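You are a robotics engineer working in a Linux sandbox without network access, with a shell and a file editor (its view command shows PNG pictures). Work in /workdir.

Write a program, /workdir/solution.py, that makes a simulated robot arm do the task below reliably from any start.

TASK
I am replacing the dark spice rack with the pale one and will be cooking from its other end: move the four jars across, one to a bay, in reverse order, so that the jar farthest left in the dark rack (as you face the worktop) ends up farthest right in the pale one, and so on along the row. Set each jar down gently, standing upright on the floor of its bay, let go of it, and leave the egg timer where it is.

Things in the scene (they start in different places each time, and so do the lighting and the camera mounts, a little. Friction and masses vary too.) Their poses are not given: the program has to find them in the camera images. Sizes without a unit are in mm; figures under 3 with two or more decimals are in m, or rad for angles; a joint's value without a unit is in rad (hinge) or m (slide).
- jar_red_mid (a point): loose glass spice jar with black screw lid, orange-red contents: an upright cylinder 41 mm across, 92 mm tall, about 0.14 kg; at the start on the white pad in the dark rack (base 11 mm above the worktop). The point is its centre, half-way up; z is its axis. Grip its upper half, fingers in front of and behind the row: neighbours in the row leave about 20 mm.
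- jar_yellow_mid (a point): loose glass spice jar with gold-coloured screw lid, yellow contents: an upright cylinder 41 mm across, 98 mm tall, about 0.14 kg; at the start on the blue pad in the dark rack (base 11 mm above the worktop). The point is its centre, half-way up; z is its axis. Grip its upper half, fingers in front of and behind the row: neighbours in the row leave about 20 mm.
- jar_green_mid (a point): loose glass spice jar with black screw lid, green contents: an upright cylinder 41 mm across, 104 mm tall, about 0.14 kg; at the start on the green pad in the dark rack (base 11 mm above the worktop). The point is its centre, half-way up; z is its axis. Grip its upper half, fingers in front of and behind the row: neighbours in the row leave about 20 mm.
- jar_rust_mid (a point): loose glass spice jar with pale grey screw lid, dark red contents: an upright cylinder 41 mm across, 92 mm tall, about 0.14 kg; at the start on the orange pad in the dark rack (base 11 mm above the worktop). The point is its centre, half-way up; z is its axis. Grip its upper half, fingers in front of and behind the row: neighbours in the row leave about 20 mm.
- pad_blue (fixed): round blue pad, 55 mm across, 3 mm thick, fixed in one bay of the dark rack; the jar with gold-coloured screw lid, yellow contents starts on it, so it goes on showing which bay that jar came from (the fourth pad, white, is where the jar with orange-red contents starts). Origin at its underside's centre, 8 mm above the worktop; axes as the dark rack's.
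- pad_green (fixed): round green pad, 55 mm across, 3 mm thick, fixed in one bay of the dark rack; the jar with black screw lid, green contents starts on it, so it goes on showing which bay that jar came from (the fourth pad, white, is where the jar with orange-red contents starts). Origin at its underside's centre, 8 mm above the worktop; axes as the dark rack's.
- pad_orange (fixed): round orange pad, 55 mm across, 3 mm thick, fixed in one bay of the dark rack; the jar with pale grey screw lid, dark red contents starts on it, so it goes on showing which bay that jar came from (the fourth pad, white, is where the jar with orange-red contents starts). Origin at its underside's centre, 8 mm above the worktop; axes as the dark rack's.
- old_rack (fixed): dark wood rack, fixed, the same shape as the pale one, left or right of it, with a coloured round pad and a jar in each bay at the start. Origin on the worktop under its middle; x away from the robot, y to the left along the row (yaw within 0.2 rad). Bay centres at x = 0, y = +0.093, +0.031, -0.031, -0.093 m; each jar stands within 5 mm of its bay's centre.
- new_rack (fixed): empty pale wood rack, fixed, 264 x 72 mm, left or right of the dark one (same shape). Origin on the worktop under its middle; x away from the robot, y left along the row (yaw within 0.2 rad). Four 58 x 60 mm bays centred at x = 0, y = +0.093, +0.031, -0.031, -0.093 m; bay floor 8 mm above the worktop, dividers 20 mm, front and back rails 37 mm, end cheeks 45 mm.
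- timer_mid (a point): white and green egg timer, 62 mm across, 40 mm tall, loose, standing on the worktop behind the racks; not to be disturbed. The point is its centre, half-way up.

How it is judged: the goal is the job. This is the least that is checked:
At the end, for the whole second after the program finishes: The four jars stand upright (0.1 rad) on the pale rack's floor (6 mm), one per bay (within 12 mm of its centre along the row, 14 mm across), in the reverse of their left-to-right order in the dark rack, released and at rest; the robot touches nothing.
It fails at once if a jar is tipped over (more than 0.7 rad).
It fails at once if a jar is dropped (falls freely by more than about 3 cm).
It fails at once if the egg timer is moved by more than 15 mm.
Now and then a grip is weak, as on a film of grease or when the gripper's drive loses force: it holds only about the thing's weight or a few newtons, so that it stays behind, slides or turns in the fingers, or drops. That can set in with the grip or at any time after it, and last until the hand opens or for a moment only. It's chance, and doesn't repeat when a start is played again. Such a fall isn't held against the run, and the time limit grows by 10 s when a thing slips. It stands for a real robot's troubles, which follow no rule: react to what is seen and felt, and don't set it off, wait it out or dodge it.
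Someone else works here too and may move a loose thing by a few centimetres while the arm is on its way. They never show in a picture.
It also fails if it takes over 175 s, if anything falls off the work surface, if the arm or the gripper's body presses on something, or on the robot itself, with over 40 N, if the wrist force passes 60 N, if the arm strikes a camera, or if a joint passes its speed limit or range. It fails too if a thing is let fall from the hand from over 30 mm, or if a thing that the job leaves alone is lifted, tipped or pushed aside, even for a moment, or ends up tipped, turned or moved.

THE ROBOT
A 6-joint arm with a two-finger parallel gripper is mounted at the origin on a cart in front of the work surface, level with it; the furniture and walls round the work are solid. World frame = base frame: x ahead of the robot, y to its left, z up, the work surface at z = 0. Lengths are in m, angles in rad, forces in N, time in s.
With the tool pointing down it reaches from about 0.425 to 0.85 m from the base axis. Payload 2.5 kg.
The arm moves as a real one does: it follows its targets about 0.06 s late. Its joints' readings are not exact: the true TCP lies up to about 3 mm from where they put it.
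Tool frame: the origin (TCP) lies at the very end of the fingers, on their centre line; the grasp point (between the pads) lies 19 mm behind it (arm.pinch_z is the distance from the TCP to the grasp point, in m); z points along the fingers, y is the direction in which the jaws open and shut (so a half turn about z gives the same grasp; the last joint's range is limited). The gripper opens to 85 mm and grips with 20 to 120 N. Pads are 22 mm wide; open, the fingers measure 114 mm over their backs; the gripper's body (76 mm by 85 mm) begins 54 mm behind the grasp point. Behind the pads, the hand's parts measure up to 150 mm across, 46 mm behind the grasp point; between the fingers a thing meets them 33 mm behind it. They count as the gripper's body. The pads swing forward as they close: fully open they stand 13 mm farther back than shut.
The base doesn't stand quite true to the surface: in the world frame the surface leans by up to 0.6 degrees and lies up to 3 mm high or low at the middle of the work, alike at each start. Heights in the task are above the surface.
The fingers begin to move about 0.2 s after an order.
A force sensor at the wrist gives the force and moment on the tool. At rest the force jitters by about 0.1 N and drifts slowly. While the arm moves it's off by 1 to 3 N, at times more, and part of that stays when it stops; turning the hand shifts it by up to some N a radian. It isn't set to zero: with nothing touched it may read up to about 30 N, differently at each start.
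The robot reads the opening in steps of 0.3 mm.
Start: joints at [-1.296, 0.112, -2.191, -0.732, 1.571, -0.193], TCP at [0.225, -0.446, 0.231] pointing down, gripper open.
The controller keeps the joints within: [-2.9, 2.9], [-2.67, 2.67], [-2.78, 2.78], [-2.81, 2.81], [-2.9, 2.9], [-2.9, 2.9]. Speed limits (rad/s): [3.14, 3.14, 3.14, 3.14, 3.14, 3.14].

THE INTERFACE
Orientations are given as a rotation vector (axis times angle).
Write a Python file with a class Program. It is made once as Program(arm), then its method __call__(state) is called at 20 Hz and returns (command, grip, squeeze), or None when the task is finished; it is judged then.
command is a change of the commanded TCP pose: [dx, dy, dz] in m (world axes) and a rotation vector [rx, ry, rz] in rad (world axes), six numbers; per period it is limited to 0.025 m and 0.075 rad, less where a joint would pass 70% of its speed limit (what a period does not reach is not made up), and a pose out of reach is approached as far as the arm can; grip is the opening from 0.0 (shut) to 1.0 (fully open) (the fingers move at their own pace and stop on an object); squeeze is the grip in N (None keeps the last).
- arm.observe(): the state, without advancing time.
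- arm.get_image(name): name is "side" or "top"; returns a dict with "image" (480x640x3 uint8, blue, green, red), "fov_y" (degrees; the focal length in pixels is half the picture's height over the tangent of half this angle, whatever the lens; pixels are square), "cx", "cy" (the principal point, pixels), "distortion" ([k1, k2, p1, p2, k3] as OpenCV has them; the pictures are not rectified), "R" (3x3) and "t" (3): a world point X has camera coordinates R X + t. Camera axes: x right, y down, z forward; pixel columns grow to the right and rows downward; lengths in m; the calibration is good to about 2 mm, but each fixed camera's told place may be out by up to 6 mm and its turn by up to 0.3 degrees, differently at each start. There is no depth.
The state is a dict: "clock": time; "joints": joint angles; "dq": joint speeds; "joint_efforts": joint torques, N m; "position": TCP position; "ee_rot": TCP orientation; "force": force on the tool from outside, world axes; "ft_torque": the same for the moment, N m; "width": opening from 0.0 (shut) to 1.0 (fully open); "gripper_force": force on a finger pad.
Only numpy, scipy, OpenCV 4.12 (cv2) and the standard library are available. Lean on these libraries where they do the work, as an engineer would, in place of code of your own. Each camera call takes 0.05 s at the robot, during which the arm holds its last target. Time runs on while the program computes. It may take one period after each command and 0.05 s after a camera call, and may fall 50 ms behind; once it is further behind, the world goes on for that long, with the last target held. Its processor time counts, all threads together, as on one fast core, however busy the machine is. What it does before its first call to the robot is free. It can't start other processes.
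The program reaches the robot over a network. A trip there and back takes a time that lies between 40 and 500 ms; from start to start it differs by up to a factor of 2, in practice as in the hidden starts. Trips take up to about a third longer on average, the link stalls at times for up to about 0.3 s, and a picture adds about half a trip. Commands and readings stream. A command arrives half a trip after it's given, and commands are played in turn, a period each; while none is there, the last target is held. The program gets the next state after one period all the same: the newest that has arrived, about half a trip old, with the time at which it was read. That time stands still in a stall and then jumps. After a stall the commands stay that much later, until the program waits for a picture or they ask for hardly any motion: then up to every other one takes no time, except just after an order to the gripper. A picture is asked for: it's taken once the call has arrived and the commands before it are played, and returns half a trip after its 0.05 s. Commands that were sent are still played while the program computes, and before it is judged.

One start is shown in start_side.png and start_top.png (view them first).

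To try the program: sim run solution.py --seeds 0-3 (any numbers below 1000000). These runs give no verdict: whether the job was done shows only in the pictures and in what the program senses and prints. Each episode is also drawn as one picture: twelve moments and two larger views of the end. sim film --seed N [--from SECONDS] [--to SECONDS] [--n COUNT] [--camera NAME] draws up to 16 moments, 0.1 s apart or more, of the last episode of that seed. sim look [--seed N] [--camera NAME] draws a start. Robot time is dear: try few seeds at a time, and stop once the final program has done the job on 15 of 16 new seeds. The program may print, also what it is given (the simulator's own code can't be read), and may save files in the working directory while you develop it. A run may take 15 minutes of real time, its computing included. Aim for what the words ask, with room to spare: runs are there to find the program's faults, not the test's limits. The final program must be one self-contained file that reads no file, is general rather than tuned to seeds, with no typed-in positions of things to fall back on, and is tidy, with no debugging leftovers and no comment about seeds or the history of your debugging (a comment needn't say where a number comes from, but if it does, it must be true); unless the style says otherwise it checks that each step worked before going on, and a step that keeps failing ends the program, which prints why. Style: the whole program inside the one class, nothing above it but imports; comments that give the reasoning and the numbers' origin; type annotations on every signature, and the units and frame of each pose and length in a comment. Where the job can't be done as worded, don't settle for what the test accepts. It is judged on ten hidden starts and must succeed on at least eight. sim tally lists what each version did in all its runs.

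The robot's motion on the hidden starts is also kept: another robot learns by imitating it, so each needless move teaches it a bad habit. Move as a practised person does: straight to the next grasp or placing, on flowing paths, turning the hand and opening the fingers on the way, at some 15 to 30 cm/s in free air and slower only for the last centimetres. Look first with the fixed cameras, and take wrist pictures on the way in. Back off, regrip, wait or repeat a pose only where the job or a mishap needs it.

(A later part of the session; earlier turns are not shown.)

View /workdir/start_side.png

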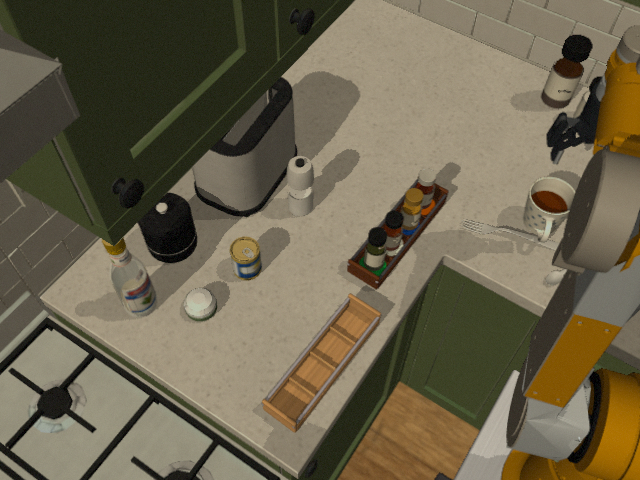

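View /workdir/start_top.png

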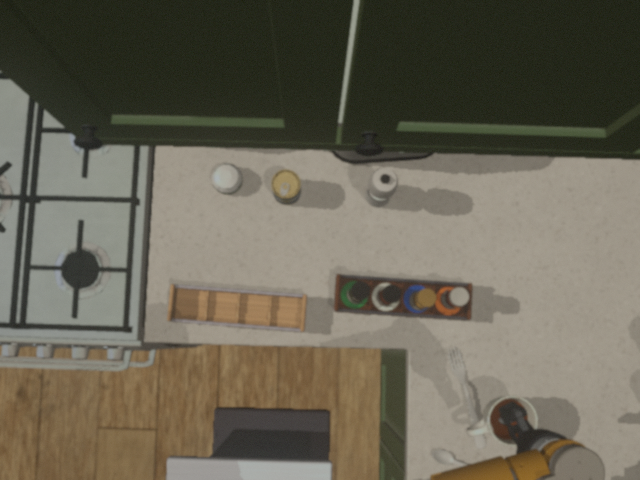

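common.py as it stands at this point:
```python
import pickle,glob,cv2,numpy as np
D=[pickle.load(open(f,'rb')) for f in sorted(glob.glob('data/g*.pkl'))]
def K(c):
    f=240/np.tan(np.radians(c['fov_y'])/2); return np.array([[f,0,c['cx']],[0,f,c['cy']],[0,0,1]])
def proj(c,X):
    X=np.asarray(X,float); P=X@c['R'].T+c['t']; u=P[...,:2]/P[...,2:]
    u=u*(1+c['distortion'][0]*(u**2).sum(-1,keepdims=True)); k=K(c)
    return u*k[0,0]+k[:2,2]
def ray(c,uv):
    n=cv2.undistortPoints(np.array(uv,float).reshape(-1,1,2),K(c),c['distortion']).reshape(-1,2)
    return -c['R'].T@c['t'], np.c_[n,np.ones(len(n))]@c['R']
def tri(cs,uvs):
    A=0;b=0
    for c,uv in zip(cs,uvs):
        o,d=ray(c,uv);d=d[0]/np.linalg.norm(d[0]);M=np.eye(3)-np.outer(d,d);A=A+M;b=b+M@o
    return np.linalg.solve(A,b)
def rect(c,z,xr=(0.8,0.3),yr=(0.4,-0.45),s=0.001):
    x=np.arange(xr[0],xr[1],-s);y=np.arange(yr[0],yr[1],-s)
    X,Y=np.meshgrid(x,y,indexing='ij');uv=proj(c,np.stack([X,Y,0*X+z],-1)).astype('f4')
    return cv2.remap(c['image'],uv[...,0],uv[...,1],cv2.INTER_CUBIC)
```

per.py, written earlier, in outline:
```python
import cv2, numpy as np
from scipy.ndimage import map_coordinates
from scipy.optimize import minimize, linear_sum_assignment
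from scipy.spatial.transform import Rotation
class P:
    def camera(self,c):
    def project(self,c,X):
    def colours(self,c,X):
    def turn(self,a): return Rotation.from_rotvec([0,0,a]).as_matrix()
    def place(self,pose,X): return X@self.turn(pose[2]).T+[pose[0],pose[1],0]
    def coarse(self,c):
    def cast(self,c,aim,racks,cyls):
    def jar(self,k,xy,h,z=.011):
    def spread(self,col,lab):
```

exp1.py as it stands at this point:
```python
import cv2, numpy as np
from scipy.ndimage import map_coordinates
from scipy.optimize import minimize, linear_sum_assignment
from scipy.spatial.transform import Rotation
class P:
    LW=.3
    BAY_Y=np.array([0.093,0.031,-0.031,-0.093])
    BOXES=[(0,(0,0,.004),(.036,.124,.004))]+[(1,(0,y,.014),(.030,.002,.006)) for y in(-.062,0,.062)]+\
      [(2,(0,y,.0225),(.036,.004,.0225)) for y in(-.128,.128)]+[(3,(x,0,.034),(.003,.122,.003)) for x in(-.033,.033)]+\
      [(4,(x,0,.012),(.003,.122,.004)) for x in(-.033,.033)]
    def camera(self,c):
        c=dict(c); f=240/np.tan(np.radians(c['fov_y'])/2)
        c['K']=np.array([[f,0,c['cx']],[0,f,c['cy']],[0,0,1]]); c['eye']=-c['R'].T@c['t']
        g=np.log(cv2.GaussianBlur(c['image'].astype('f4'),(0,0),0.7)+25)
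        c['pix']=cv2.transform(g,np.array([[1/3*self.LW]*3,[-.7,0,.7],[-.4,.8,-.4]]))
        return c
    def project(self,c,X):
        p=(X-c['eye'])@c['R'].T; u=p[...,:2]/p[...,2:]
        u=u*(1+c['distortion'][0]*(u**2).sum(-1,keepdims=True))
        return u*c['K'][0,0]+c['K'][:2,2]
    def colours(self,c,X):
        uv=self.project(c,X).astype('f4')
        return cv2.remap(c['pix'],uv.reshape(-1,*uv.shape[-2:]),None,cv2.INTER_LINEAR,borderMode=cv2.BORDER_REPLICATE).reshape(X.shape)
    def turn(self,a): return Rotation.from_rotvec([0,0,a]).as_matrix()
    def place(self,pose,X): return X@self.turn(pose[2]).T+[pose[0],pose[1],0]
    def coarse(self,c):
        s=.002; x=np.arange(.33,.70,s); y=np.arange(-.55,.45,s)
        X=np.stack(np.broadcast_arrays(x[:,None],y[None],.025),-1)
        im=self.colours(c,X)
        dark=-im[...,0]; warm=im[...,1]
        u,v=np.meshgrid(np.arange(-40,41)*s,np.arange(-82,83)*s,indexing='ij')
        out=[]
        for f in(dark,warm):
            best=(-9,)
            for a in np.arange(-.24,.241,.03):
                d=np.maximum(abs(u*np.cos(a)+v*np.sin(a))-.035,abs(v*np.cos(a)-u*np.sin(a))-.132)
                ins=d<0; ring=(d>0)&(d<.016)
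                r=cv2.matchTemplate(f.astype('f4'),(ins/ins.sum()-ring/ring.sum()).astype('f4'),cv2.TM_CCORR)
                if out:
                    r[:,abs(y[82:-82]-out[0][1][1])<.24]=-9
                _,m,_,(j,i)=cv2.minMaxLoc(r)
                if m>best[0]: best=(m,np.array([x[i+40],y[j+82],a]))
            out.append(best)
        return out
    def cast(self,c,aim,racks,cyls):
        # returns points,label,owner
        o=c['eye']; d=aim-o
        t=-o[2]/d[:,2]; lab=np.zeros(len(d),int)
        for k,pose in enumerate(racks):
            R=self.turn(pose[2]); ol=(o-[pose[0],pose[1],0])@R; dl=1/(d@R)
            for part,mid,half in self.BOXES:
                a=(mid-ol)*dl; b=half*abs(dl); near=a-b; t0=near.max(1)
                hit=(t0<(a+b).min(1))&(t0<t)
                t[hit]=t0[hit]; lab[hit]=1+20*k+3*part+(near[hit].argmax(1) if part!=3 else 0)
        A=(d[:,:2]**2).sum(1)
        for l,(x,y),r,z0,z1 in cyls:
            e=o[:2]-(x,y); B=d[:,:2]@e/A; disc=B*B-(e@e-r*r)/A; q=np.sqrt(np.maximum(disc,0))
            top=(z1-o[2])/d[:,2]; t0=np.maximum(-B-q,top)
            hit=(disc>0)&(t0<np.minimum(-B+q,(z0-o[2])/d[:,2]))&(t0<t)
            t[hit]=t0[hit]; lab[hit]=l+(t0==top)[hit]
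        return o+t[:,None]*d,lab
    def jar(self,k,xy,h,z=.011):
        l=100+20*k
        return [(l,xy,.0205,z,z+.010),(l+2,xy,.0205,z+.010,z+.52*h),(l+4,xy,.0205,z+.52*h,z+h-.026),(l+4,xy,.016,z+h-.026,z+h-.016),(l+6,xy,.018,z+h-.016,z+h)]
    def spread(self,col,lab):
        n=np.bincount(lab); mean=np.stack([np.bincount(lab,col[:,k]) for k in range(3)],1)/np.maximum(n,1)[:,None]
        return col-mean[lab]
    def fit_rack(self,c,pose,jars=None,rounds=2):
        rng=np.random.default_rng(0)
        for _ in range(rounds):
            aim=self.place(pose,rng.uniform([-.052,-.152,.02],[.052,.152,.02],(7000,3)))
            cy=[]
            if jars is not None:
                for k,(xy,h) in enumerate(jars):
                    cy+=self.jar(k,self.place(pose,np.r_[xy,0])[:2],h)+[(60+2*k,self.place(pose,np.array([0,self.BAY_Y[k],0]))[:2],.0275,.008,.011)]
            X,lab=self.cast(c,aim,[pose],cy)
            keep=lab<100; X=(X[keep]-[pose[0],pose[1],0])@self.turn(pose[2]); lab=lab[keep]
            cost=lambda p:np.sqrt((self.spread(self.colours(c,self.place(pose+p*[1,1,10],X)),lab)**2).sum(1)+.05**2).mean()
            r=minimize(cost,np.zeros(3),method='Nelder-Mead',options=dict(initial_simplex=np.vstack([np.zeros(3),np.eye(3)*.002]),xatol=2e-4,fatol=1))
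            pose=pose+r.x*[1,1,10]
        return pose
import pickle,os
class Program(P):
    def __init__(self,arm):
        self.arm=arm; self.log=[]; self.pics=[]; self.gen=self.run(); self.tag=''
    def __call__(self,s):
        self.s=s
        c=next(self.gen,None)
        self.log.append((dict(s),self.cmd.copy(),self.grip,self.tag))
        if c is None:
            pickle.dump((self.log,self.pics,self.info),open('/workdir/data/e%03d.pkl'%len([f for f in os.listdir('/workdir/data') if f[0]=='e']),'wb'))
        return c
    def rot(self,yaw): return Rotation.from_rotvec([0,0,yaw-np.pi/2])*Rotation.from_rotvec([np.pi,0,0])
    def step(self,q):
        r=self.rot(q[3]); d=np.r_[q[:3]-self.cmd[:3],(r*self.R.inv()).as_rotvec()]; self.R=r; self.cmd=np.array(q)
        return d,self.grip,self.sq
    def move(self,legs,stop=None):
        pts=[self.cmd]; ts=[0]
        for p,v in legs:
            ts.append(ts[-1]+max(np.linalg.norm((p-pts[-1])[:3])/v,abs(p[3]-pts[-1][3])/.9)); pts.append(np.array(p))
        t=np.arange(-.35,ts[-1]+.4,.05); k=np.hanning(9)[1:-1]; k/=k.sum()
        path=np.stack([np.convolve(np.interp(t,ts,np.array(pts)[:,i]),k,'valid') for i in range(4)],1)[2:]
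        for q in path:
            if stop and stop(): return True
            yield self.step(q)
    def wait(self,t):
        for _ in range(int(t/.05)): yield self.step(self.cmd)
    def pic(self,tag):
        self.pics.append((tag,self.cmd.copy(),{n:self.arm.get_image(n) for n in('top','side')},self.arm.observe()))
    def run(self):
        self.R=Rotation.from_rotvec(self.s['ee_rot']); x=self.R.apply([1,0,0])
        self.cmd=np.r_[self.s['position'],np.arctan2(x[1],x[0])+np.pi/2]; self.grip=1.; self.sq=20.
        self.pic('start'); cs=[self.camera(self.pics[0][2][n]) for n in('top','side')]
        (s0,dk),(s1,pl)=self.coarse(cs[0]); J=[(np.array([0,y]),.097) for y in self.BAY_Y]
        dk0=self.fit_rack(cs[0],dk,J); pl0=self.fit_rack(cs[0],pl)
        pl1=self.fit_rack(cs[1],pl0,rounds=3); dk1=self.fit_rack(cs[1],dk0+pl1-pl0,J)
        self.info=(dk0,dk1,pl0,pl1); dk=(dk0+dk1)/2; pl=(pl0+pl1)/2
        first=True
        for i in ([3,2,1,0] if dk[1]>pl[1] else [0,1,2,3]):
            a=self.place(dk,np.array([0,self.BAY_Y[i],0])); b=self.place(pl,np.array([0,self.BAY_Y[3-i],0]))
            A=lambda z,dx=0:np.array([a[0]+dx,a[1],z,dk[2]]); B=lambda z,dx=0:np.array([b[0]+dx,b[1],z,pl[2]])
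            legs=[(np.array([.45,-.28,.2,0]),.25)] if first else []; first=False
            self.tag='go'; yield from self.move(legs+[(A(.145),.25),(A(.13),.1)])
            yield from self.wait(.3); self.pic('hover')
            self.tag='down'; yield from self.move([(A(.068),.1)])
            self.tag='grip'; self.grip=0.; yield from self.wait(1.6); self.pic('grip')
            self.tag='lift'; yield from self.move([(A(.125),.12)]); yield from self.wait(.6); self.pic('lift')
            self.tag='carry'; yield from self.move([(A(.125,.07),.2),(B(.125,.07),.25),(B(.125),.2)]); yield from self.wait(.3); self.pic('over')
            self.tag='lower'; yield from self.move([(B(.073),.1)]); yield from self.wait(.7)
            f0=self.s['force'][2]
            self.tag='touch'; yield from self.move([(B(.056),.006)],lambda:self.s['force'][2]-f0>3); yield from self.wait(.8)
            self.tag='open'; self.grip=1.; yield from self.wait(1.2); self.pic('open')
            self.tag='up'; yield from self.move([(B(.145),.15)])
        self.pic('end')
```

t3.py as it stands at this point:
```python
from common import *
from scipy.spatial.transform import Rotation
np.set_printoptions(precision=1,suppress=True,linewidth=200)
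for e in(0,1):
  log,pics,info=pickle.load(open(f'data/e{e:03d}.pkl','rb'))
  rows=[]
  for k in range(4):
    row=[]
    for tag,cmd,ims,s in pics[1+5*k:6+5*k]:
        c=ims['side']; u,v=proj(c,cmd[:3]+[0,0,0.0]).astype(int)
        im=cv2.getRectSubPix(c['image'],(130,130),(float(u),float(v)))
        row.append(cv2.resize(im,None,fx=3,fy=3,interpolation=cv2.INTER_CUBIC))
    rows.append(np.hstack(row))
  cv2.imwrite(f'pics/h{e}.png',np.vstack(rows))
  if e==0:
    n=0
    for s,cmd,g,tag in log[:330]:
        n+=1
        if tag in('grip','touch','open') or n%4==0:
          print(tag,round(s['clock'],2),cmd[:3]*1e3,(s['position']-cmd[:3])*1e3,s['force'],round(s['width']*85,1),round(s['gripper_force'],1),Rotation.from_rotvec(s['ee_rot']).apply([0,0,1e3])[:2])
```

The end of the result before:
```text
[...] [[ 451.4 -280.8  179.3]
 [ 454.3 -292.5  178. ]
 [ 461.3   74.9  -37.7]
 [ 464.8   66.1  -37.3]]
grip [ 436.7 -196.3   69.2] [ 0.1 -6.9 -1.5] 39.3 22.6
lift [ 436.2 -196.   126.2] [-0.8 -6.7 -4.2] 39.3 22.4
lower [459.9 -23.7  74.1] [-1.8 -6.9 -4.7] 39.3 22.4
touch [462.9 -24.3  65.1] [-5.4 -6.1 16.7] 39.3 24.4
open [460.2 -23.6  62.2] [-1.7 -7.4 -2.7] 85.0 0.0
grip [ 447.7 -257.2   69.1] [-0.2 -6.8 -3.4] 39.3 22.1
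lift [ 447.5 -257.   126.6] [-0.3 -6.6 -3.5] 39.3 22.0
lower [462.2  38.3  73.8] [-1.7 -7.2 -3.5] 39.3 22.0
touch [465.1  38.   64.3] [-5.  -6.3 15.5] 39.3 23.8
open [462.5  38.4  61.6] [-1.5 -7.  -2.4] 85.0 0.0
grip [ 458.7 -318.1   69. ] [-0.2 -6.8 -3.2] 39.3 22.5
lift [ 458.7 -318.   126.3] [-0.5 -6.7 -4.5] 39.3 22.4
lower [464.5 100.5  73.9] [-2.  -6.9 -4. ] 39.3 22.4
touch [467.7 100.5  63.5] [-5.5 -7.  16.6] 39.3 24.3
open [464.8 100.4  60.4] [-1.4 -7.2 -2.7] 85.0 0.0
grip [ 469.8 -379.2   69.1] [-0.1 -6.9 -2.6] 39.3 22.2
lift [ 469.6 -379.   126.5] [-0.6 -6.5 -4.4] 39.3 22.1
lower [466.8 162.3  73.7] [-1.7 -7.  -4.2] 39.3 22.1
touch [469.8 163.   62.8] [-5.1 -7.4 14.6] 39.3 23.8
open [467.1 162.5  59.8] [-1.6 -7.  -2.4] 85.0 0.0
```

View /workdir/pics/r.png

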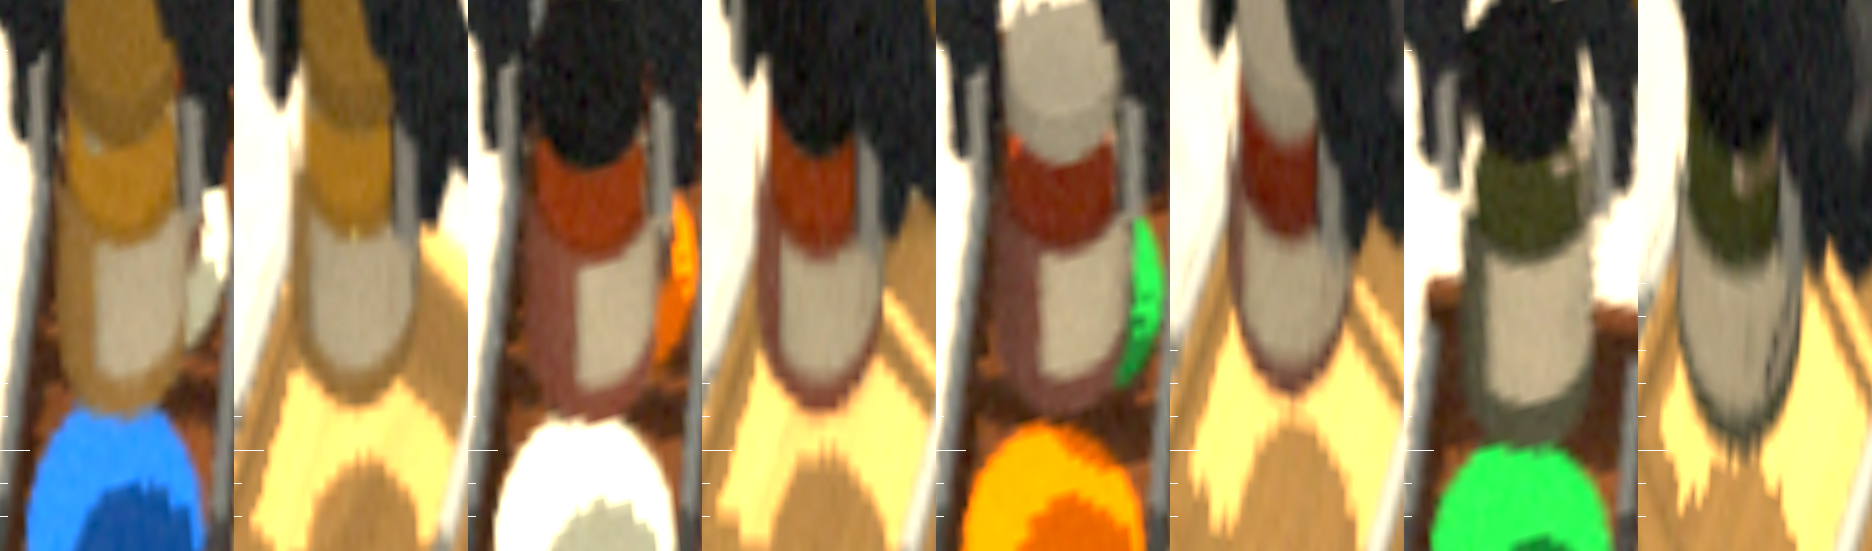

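```bash
cd /workdir; python3 - <<'E'
s=open('exp1.py').read()
s=s.replace("def pic(self,tag):","def pic(self,tag,names=('side',)):").replace("for n in('top','side')},self.arm.observe()","for n in names},self.arm.observe()")
s=s.replace("self.pic('start')","self.R=self.rot(self.cmd[3]); self.pic('start',('top','side'))")
a=s.index("        first=True")
s=s[:a]+"""        first=True
        for i in range(4):
            a=self.place(dk,np.array([0,self.BAY_Y[i],0])); b=self.place(pl,np.array([0,self.BAY_Y[3-i],0]))
            A=lambda z,dx=0:np.array([a[0]+dx,a[1],z,dk[2]]); B=lambda z,dx=0:np.array([b[0]+dx,b[1],z,pl[2]])
            legs=[(np.array([.45,-.28,.2,0]),.25)] if first else [(self.cmd+[0,0,.08,0],.2)]; first=False
            self.tag='go'; yield from self.move(legs+[(A(.145),.25),(A(.13),.15)])
            self.pic('hover')
            self.tag='down'; yield from self.move([(A(.066),.12)])
            self.tag='grip'; self.grip=0.; yield from self.wait(.6); self.pic('grip')
            self.tag='carry'; yield from self.move([(A(.125),.15),(A(.125,.07),.2),(B(.125,.07),.25),(B(.125),.2)]); self.pic('over')
            if self.pics[-1][3]['width']<.4:
                print('lost',i,self.s['clock']); self.grip=1.; self.tag='lost'
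                yield from self.move([(B(.2),.2),(np.array([.35,-.4,.23,0]),.25)]); self.pic('end',('top','side')); return
            z=.066-.003-.0062*(b[1]-a[1])
            self.tag='lower'; yield from self.move([(B(z+.008),.1),(B(z-.0008),.03)]); yield from self.wait(.5)
            self.tag='open'; self.grip=1.; yield from self.wait(.5); self.pic('open')
        self.tag='up'; yield from self.move([(B(.145),.15)])
        self.pic('end',('top','side'))
"""
open('exp2.py','w').write(s)
E
sim run exp2.py --seeds 2-9; cat > t5.py <<'E'
from common import *
import itertools,sys
np.set_printoptions(precision=2,suppress=True,linewidth=200)
for e in range(2,10):
  log,pics,info=pickle.load(open(f'data/e{e:03d}.pkl','rb'))
  q=np.array([r[0]['joints'] for r in log]); print(e,q.min(0),q.max(0),min(np.hypot(*r[0]['position'][:2]) for r in log))
  for tag,g in itertools.groupby(log,lambda r:r[3]):
    g=[r[0] for r in g]
    if tag=='carry': print('  carry w',min(s['width'] for s in g)*85//.1/10,'gf',np.array([min(s['gripper_force'] for s in g),max(s['gripper_force'] for s in g)]),end='')
    if tag=='lower': print('  lower dF',g[-1]['force']-g[0]['force'],np.array([min(s['gripper_force'] for s in g),g[-1]['width']*85]))
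E
python3 t5.py
```

```text
seed 2: ran (48.57 s, 0.36 s of it while the program computed)
  peaks (forces smoothed over 0.04 s; joint_speed as a share of its limit): {'wrist_N': 6.06, 'joint_speed': 0.29}
seed 3: ran (47.04 s, 0.36 s of it while the program computed)
  peaks (forces smoothed over 0.04 s; joint_speed as a share of its limit): {'wrist_N': 6.85, 'joint_speed': 0.34}
seed 4: ran (48.61 s, 0.39 s of it while the program computed)
  peaks (forces smoothed over 0.04 s; joint_speed as a share of its limit): {'wrist_N': 6.56, 'joint_speed': 0.29}
seed 5: ran (50.03 s, 0.33 s of it while the program computed)
  peaks (forces smoothed over 0.04 s; joint_speed as a share of its limit): {'wrist_N': 7.13, 'joint_speed': 0.29}
seed 6: ran (50.08 s, 0.33 s of it while the program computed)
  peaks (forces smoothed over 0.04 s; joint_speed as a share of its limit): {'wrist_N': 6.42, 'joint_speed': 0.29}
seed 7: ran (48.59 s, 0.28 s of it while the program computed)
  peaks (forces smoothed over 0.04 s; joint_speed as a share of its limit): {'wrist_N': 6.41, 'joint_speed': 0.29}
seed 8: ran (48.86 s, 0.33 s of it while the program computed)
  peaks (forces smoothed over 0.04 s; joint_speed as a share of its limit): {'wrist_N': 6.52, 'joint_speed': 0.29}
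seed 9: ran (44.08 s, 0.3 s of it while the program computed)
  peaks (forces smoothed over 0.04 s; joint_speed as a share of its limit): {'wrist_N': 6.97, 'joint_speed': 0.29}
seed 2 drawn, picture: /workdir/pics/film_22_2.png
seed 3 drawn, picture: /workdir/pics/film_22_3.png
seed 4 drawn, picture: /workdir/pics/film_22_4.png
seed 5 drawn, picture: /workdir/pics/film_22_5.png
seed 6 drawn, picture: /workdir/pics/film_22_6.png
seed 7 drawn, picture: /workdir/pics/film_22_7.png
seed 8 drawn, picture: /workdir/pics/film_22_8.png
seed 9 drawn, picture: /workdir/pics/film_22_9.png
8 run
2 [-1.3   0.11 -2.55 -1.62  1.57 -0.19] [ 0.07  0.74 -1.81 -0.73  1.57  1.77] 0.4344800997807919
  carry w 38.5 gf [ 0.   21.46]  lower dF [-0.02  0.51  7.71] [21.31 38.58]
  carry w 39.3 gf [ 0.   23.73]  lower dF [-0.43 -0.38  8.97] [23.5  39.34]
  carry w 39.3 gf [ 0.   23.56]  lower dF [-1.55 -0.39  6.21] [23.42 39.34]
  carry w 39.0 gf [ 0.   22.17]  lower dF [0.55 0.35 6.68] [22.06 39.09]
3 [-1.3   0.11 -2.43 -1.49  1.57 -0.19] [ 0.09  0.74 -1.8  -0.73  1.57  1.83] 0.468315745722751
  carry w 39.3 gf [ 0.   24.01]  lower dF [0.4  1.38 7.75] [23.91 39.34]
  carry w 39.3 gf [ 0.   24.93]  lower dF [-0.82  0.11  6.44] [24.7  39.34]
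  carry w 39.3 gf [ 0.   23.69]  lower dF [-0.22 -0.55  7.74] [23.52 39.34]
  carry w 39.3 gf [ 0.  23.3]  lower dF [-0.3   0.97  4.92] [23.09 39.34]
4 [-1.3   0.11 -2.45 -1.52  1.57 -0.19] [ 0.11  0.72 -1.86 -0.73  1.57  1.87] 0.46251554920244076
  carry w 39.3 gf [ 0.   23.51]  lower dF [-1.47  0.53  6.36] [23.4  39.34]
  carry w 39.3 gf [ 0.   23.34]  lower dF [-3.01 -1.71  6.76] [23.16 39.34]
  carry w 39.3 gf [ 0.   22.31]  lower dF [-1.49 -0.94  3.97] [22.25 39.34]
  carry w 39.3 gf [ 0.   23.42]  lower dF [-2.53  0.18  4.39] [23.33 39.34]
5 [-1.3   0.11 -2.51 -1.56  1.57 -0.19] [ 0.09  0.73 -1.83 -0.73  1.57  1.82] 0.4445986826196857
  carry w 39.3 gf [ 0.   24.13]  lower dF [0.33 1.18 5.91] [23.93 39.34]
  carry w 39.3 gf [ 0.   23.08]  lower dF [-1.4   1.25  5.43] [22.85 39.34]
  carry w 39.3 gf [ 0.   23.33]  lower dF [-0.86  0.72  3.04] [23.24 39.34]
  carry w 39.3 gf [ 0.   23.33]  lower dF [-0.24 -0.29  3.37] [23.15 39.34]
6 [-1.3   0.11 -2.44 -1.5   1.57 -0.19] [ 0.08  0.76 -1.73 -0.73  1.57  1.7 ] 0.4653107845240511
  carry w 39.3 gf [ 0.   23.33]  lower dF [-0.98  2.41  5.63] [23.14 39.34]
  carry w 39.3 gf [ 0.   24.72]  lower dF [-2.02  2.02  5.83] [24.53 39.34]
  carry w 39.3 gf [ 0.  22.7]  lower dF [0.26 1.53 3.84] [22.57 39.34]
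  carry w 39.3 gf [ 0.   23.62]  lower dF [-1.81 -0.05  4.45] [23.52 39.34]
7 [-1.3   0.11 -2.43 -1.49  1.57 -0.19] [ 0.13  0.71 -1.89 -0.73  1.57  1.57] 0.4616441610282539
  carry w 39.3 gf [ 0.   23.52]  lower dF [-1.83 -0.01  4.58] [23.37 39.34]
  carry w 39.3 gf [ 0.   23.54]  lower dF [-2.02  1.03  3.31] [23.36 39.34]
  carry w 39.3 gf [ 0.   23.17]  lower dF [-0.99 -1.1   1.48] [23.04 39.34]
  carry w 39.3 gf [ 0.   23.59]  lower dF [-0.48  0.35  1.89] [23.55 39.34]
8 [-1.3   0.11 -2.46 -1.52  1.57 -0.19] [ 0.13  0.77 -1.71 -0.73  1.57  1.59] 0.44857838238635617
  carry w 39.0 gf [ 0.   24.35]  lower dF [-0.31  0.2   5.35] [24.16 39.09]
  carry w 39.3 gf [ 0.   23.63]  lower dF [-0.6  -0.38  8.27] [23.44 39.34]
  carry w 39.3 gf [ 0.   23.65]  lower dF [-1.79  2.92  3.36] [23.46 39.34]
  carry w 39.3 gf [ 0.   22.38]  lower dF [-0.4   1.58  5.39] [22.14 39.34]
9 [-1.3   0.11 -2.37 -1.46  1.57 -0.19] [ 0.09  0.75 -1.76 -0.73  1.57  1.49] 0.4816252880420813
  carry w 39.3 gf [ 0.   23.19]  lower dF [-1.03  1.75  7.71] [23.06 39.34]
  carry w 39.3 gf [ 0.   23.22]  lower dF [0.17 0.33 5.27] [23.19 39.34]
  carry w 39.3 gf [ 0.   22.95]  lower dF [-0.17 -0.46  7.73] [22.9  39.34]
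  carry w 39.3 gf [ 0.   23.04]  lower dF [-0.26 -0.58  6.5 ] [22.85 39.34]
```

```bash
cd /workdir; sim tally; cat > t6.py <<'E'
from common import *
out=[]
for e in range(0,10):
  log,pics,info=pickle.load(open(f'data/e{e:03d}.pkl','rb'))
  a,b=pics[0][2]['top']['image'],pics[-1][2]['top']['image']
  out.append(np.hstack([a[140:350,120:500],b[140:350,120:500]]))
cv2.imwrite('pics/r.png',cv2.resize(np.hstack([np.vstack(out[:5]),np.vstack(out[5:])]),None,fx=1.3,fy=1.3))
E
python3 t6.py
```

View /workdir/pics/r.png

```text
version 1, grab.py: 2 runs, on seeds 0-1; peak wrist force 0 N, highest fall 0 mm, largest shift of a thing to be left alone 0 mm
version 2, grab.py: 10 runs, on seeds 2-11; peak wrist force 0 N, highest fall 0 mm, largest shift of a thing to be left alone 0 mm
version 3, exp1.py: 2 runs, on seeds 0-1; peak wrist force 20 N, highest fall 0 mm, largest shift of a thing to be left alone 0 mm
version 4, exp2.py: 8 runs, on seeds 2-9; peak wrist force 7 N, highest fall 0 mm, largest shift of a thing to be left alone 0 mm
The program as it stands hasn't run.
```

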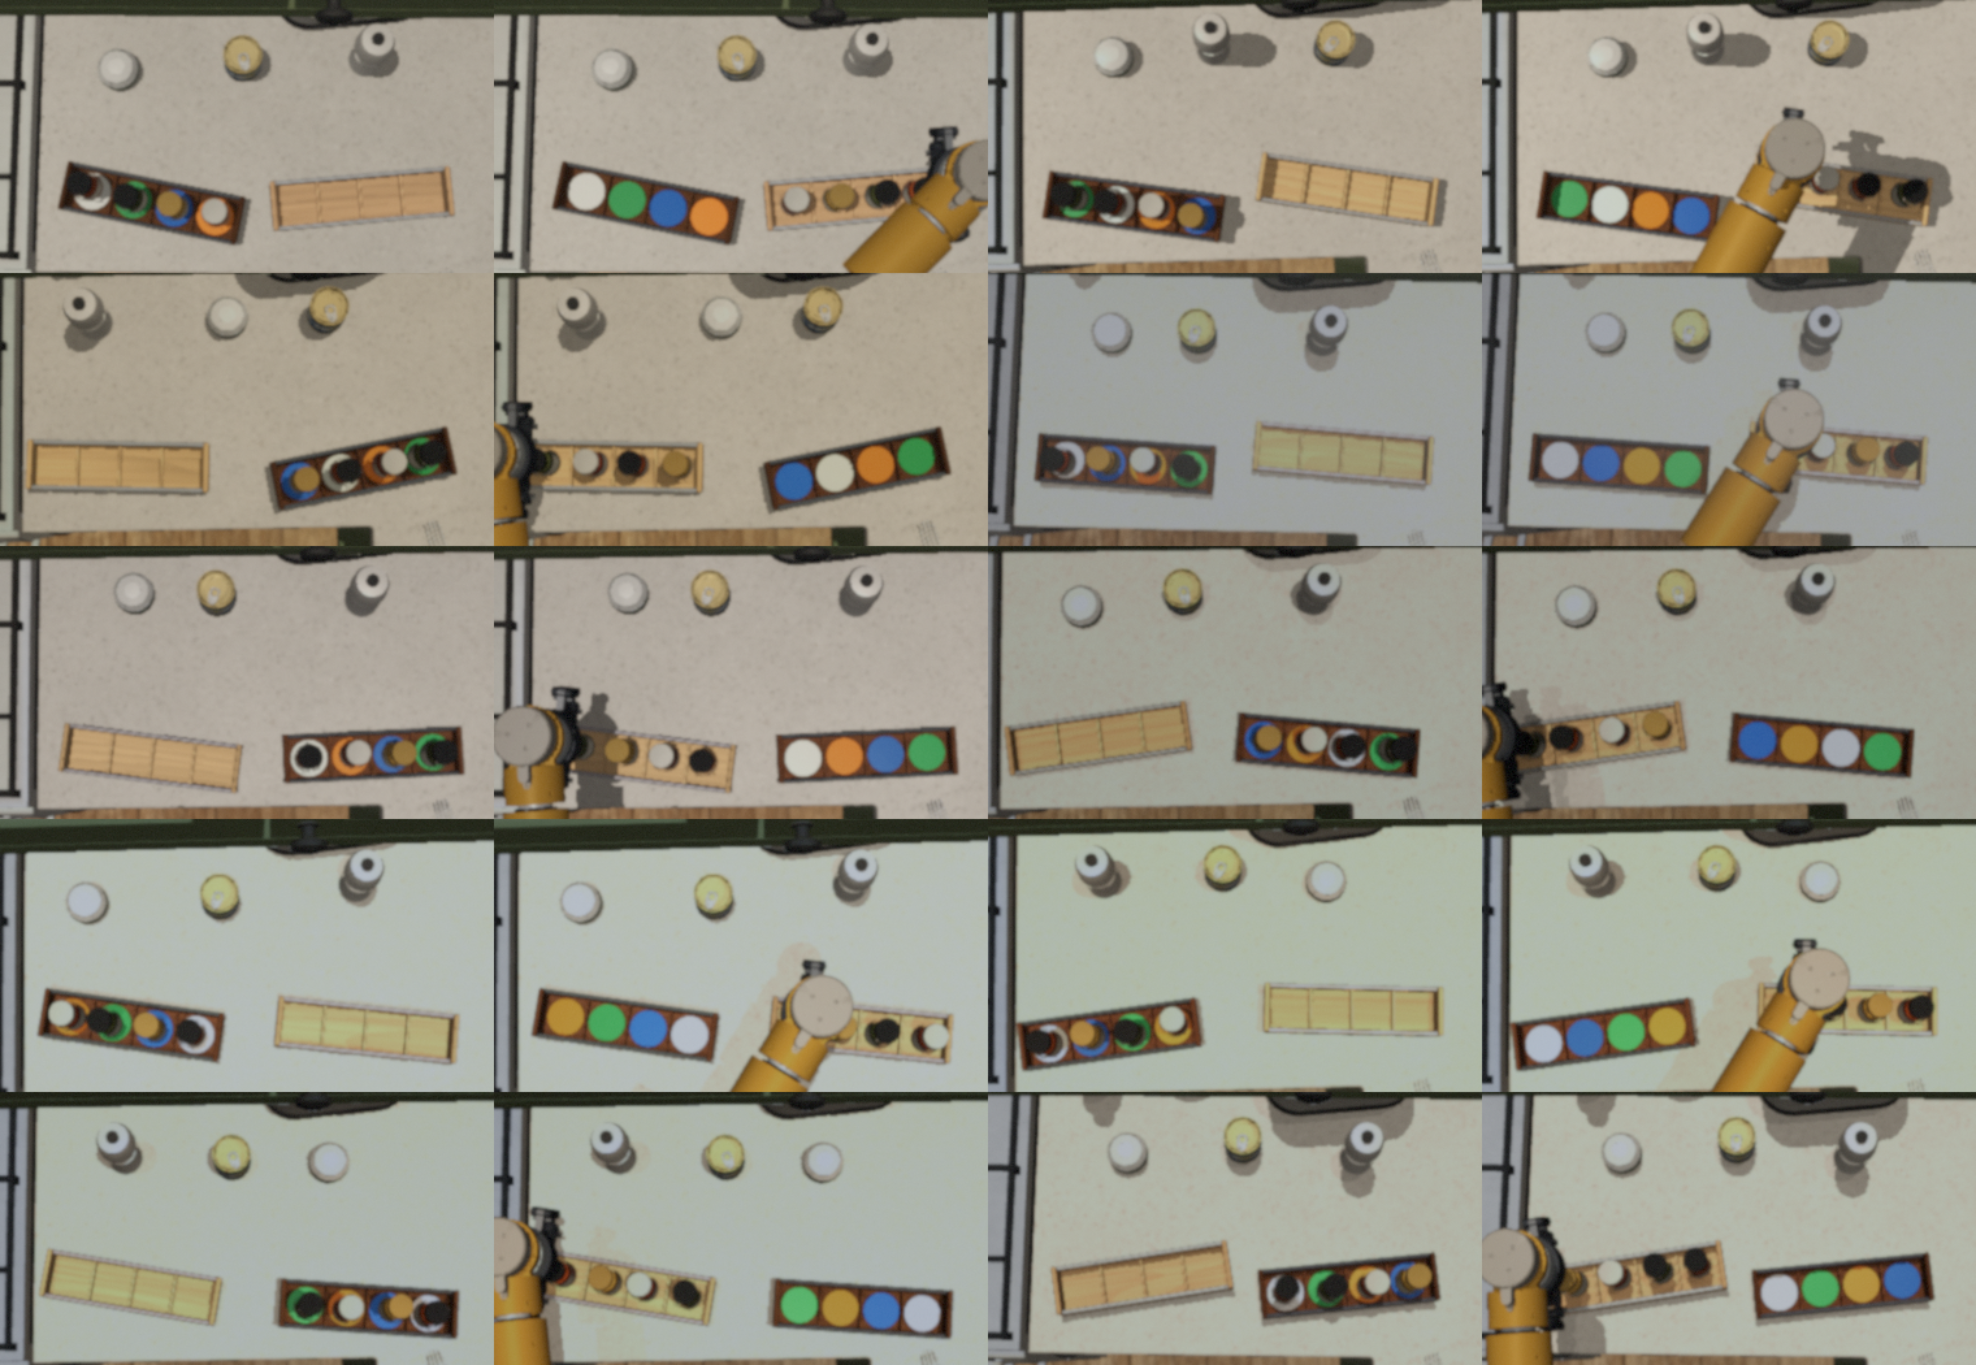

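```bash
cd /workdir; cat > per2.py <<'E'
from per import *
class Q(P):
    # height, pad, lid, neck, glass (BGR)
    KINDS={'red':(.092,(190,190,190),(18,18,18),(10,35,100),(40,45,80)),
           'yellow':(.098,(160,80,30),(30,85,115),(20,100,140),(45,90,120)),
           'green':(.104,(60,150,40),(18,18,18),(15,48,42),(45,55,52)),
           'rust':(.092,(30,110,210),(120,130,135),(15,25,75),(40,42,70))}
    LABEL=(120,130,135)
    G=dict(l0=.10,l1=.52,lid=.016,rl=.0175,rn=.0165,step=.002,sat=.12)
    def feat(self,bgr): return np.log(np.array(bgr,float)+25)@np.array([[1/3*self.LW]*3,[-.7,0,.7],[-.4,.8,-.4]]).T
    def outline(self,kind):
        h,_,lid,neck,glass=self.KINDS[kind]; G=self.G; lid,neck,glass,label=map(self.feat,(lid,neck,glass,self.LABEL)); R=.0205
        rows=[]
        arc=np.radians(np.linspace(-66,66,12))
        for z,r,d in((0,R,None),(G['l0']*h,R,label-glass),(G['l1']*h,R,neck-label),(h-G['lid'],G['rl'],lid-neck)):
            for a in arc: rows.append((r*np.cos(a),r*np.sin(a),z,np.cos(a),np.sin(a),*(np.zeros(3) if d is None else -d/np.linalg.norm(d))))
        for a in arc+np.pi: rows.append((G['rl']*np.cos(a),G['rl']*np.sin(a),h,np.cos(a),np.sin(a),0,0,0))
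        for s in(-1,1):
            for z in np.linspace(.05,1,12): rows.append((0,s*(R if z<.55 else G['rl']),z*h,0,s,0,0,0))
        return np.array(rows)
    def score(self,c,kind,bases,parts=False):
        o=self.outline(kind)
        f=(c['eye']-bases)*[1,1,0]; f/=np.linalg.norm(f,axis=1,keepdims=True)
        fr=np.stack([f,np.cross([0,0,1],f),np.broadcast_to([0,0,1.],f.shape)],1)
        X=bases[:,None]+o[:,:3]@fr; n=self.G['step']*o[:,3:5]@fr[:,:2]
        d=self.colours(c,X+n)-self.colours(c,X-n)
        e=np.where(o[:,5:].any(1),(d*o[:,5:]).sum(-1),np.linalg.norm(d,axis=-1))
        v=e/(abs(e)+self.G['sat'])
        return v if parts else v.mean(1)
E
cat > t7.py <<'E'
from common import *
from per2 import *
import sys,time
np.set_printoptions(precision=1,suppress=True,linewidth=200)
p=Q()
E=[pickle.load(open(f'data/e{e:03d}.pkl','rb')) for e in range(2,10)]
def ident(c,pose):
    a=np.linspace(0,6.28,40); out=[]
    pads=np.array([p.feat(v[1]) for v in p.KINDS.values()])
    for y in p.BAY_Y:
        col=p.colours(c,p.place(pose,np.c_[.024*np.cos(a),y+.024*np.sin(a),0*a+.011]))
        out.append(np.percentile(np.linalg.norm(col[:,None]-pads,axis=-1),25,axis=0))
    out=np.array(out); j=linear_sum_assignment(out)[1]
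    import itertools
    t=sorted(out[range(4),list(q)].sum() for q in itertools.permutations(range(4)))
    return [list(p.KINDS)[k] for k in j],t[:2]
def grid(a,b): return np.stack(np.meshgrid(a,b,indexing='ij'),-1).reshape(-1,2)
cases=[]
for log,pics,info in E:
    dk0,dk1,pl0,pl1=info
    kinds,t=ident(p.camera(pics[0][2]['top']),dk0); print(kinds,np.array(t)*100)
    for i in range(4):
        for j in(0,2,3):
            tag,cmd,im,s=pics[1+4*i+j]; c=p.camera(im['side'])
            if j==0: o=p.place(dk1,np.array([0,p.BAY_Y[i],.011])); ax=p.turn(dk1[2]).T[:2]
            if j==3: o=p.place(pl1,np.array([0,p.BAY_Y[3-i],.008])); ax=p.turn(pl1[2]).T[:2]
            if j==2: o=p.place(pl1,np.array([0,p.BAY_Y[3-i]+cases[-1][-1][1],.070+.0062*(cmd[1]-pics[1+4*i][1][1])])); ax=p.turn(pl1[2]).T[[0,2]]
            g=grid(np.arange(-.03,.0301,.001),np.arange(-.03,.0301,.001)); sc=p.score(c,kinds[i],o+g@ax); k=sc.argmax()
            far=np.linalg.norm(g-g[k],axis=1)>.010
            print('   ',tag,g[k]*1e3,round(sc[k],2),round(sc[far].max(),2),end='')
            cases.append((c,kinds[i],o+g[k]@ax,tag,ax,g[k]))
        print('  ',kinds[i])
pickle.dump(cases,open('cases.pkl','wb'))
ims=[]
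for c,kind,b,tag,_,_ in cases:
    u=p.project(c,b+[0,0,.05]); im=cv2.resize(cv2.getRectSubPix(c['image'],(50,64),tuple(map(float,u))),None,fx=3,fy=3,interpolation=cv2.INTER_CUBIC)
    o=p.outline(kind); f=(c['eye']-b)*[1,1,0]; f/=np.linalg.norm(f); X=b+o[:,:3]@np.array([f,np.cross([0,0,1],f),[0,0,1]])
    for q in (p.project(c,X)-u)*3+[74.5,95.5]: cv2.circle(im,tuple(np.round(q).astype(int)),1,(255,0,255),-1)
    ims.append(im)
cv2.imwrite('pics/r.png',np.vstack([np.hstack(ims[i:i+12]) for i in range(0,96,12)]))
E
python3 t7.py
```

View /workdir/pics/r.png

```text
['red', 'rust', 'yellow', 'green'] [114.  190.4]
    hover [1. 0.] 0.51 0.38    over [ 8. -6.] 0.54 0.43    open [7. 3.] 0.58 0.35   red
    hover [ 4. -6.] 0.57 0.33    over [  9. -11.] 0.46 0.38    open [ 7. -1.] 0.48 0.34   rust
    hover [-12.  26.] 0.45 0.41    over [-21.  12.] 0.28 0.26    open [ 7. -3.] 0.41 0.36   yellow
    hover [-1. -2.] 0.48 0.34    over [ 15. -25.] 0.44 0.38    open [8. 5.] 0.42 0.35   green
['rust', 'green', 'yellow', 'red'] [ 98.4 177.8]
    hover [ 2. -4.] 0.52 0.42    over [-4.  5.] 0.37 0.27    open [ 0. -8.] 0.41 0.28   rust
    hover [0. 2.] 0.45 0.3    over [-1.  4.] 0.3 0.22    open [ 1. -2.] 0.33 0.24   green
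    hover [-13.  16.] 0.4 0.39    over [-9. 26.] 0.31 0.26    open [ 0. -2.] 0.4 0.26   yellow
    hover [2. 1.] 0.43 0.28    over [ 2. -3.] 0.41 0.31    open [2. 1.] 0.46 0.3   red
['green', 'rust', 'yellow', 'red'] [113.7 185.4]
    hover [ 0. -5.] 0.55 0.35    over [5. 1.] 0.38 0.31    open [ 6. -5.] 0.45 0.35   green
    hover [-1. -2.] 0.6 0.4    over [ 7. -7.] 0.48 0.41    open [6. 0.] 0.5 0.35   rust
    hover [-9. 23.] 0.49 0.47    over [-25.  21.] 0.32 0.29    open [ 7. -5.] 0.46 0.39   yellow
    hover [-1. -2.] 0.51 0.38    over [ 11. -18.] 0.52 0.49    open [7. 3.] 0.54 0.38   red
['green', 'red', 'rust', 'yellow'] [104.6 176.4]
    hover [ 3. -3.] 0.55 0.34    over [7. 4.] 0.36 0.28    open [10. -7.] 0.43 0.31   green
    hover [ 2. -2.] 0.53 0.41    over [7. 1.] 0.43 0.33    open [10. -3.] 0.54 0.36   red
    hover [ 6. -3.] 0.62 0.57    over [8. 2.] 0.43 0.36    open [10. -5.] 0.5 0.35   rust
    hover [-14.  21.] 0.51 0.49    over [ 7. 27.] 0.3 0.29    open [ 9. -1.] 0.41 0.32   yellow
['red', 'yellow', 'rust', 'green'] [138.9 198.5]
    hover [-1.  1.] 0.57 0.39    over [2. 6.] 0.53 0.35    open [ 5. -5.] 0.57 0.4   red
    hover [-9. 12.] 0.49 0.49    over [-5. 29.] 0.34 0.33    open [ 5. -9.] 0.42 0.32   yellow
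    hover [ 6. -3.] 0.64 0.57    over [3. 4.] 0.46 0.38    open [ 6. -7.] 0.49 0.34   rust
    hover [ 1. -2.] 0.58 0.34    over [4. 2.] 0.39 0.31    open [ 6. -5.] 0.45 0.29   green
['yellow', 'rust', 'red', 'green'] [ 97.7 175.9]
    hover [-20. -27.] 0.35 0.34    over [ 11. -30.] 0.29 0.26    open [ 6. -7.] 0.43 0.33   yellow
    hover [ 6. -7.] 0.42 0.35    over [ 5. -3.] 0.45 0.37    open [ 5. -6.] 0.49 0.33   rust
    hover [ 2. -1.] 0.35 0.25    over [ 6. -7.] 0.52 0.43    open [5. 1.] 0.56 0.38   red
    hover [ 4. -7.] 0.34 0.24    over [ 8. -8.] 0.4 0.35    open [ 6. -5.] 0.45 0.38   green
['red', 'yellow', 'green', 'rust'] [127.  188.1]
    hover [ 2. -3.] 0.47 0.34    over [-1.  6.] 0.38 0.28    open [ 2. -9.] 0.44 0.34   red
    hover [-6. 13.] 0.46 0.38    over [-6. 29.] 0.31 0.26    open [ 2. -9.] 0.39 0.26   yellow
    hover [-2. -5.] 0.46 0.31    over [2. 2.] 0.3 0.22    open [ 4. -8.] 0.34 0.22   green
    hover [ 5. -7.] 0.47 0.46    over [2. 2.] 0.36 0.26    open [ 3. -8.] 0.4 0.26   rust
['red', 'green', 'rust', 'yellow'] [111.6 176.9]
    hover [ 5. -3.] 0.42 0.28    over [ 7. -2.] 0.4 0.31    open [ 7. -3.] 0.46 0.26   red
    hover [ 0. -8.] 0.39 0.3    over [-29.  30.] 0.29 0.28    open [ 8. -9.] 0.32 0.29   green
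    hover [-2. -5.] 0.5 0.35    over [8. 0.] 0.36 0.31    open [ 8. -6.] 0.42 0.26   rust
    hover [-7. 30.] 0.35 0.35    over [-12.  17.] 0.3 0.26    open [ 8. -1.] 0.43 0.29   yellow
```

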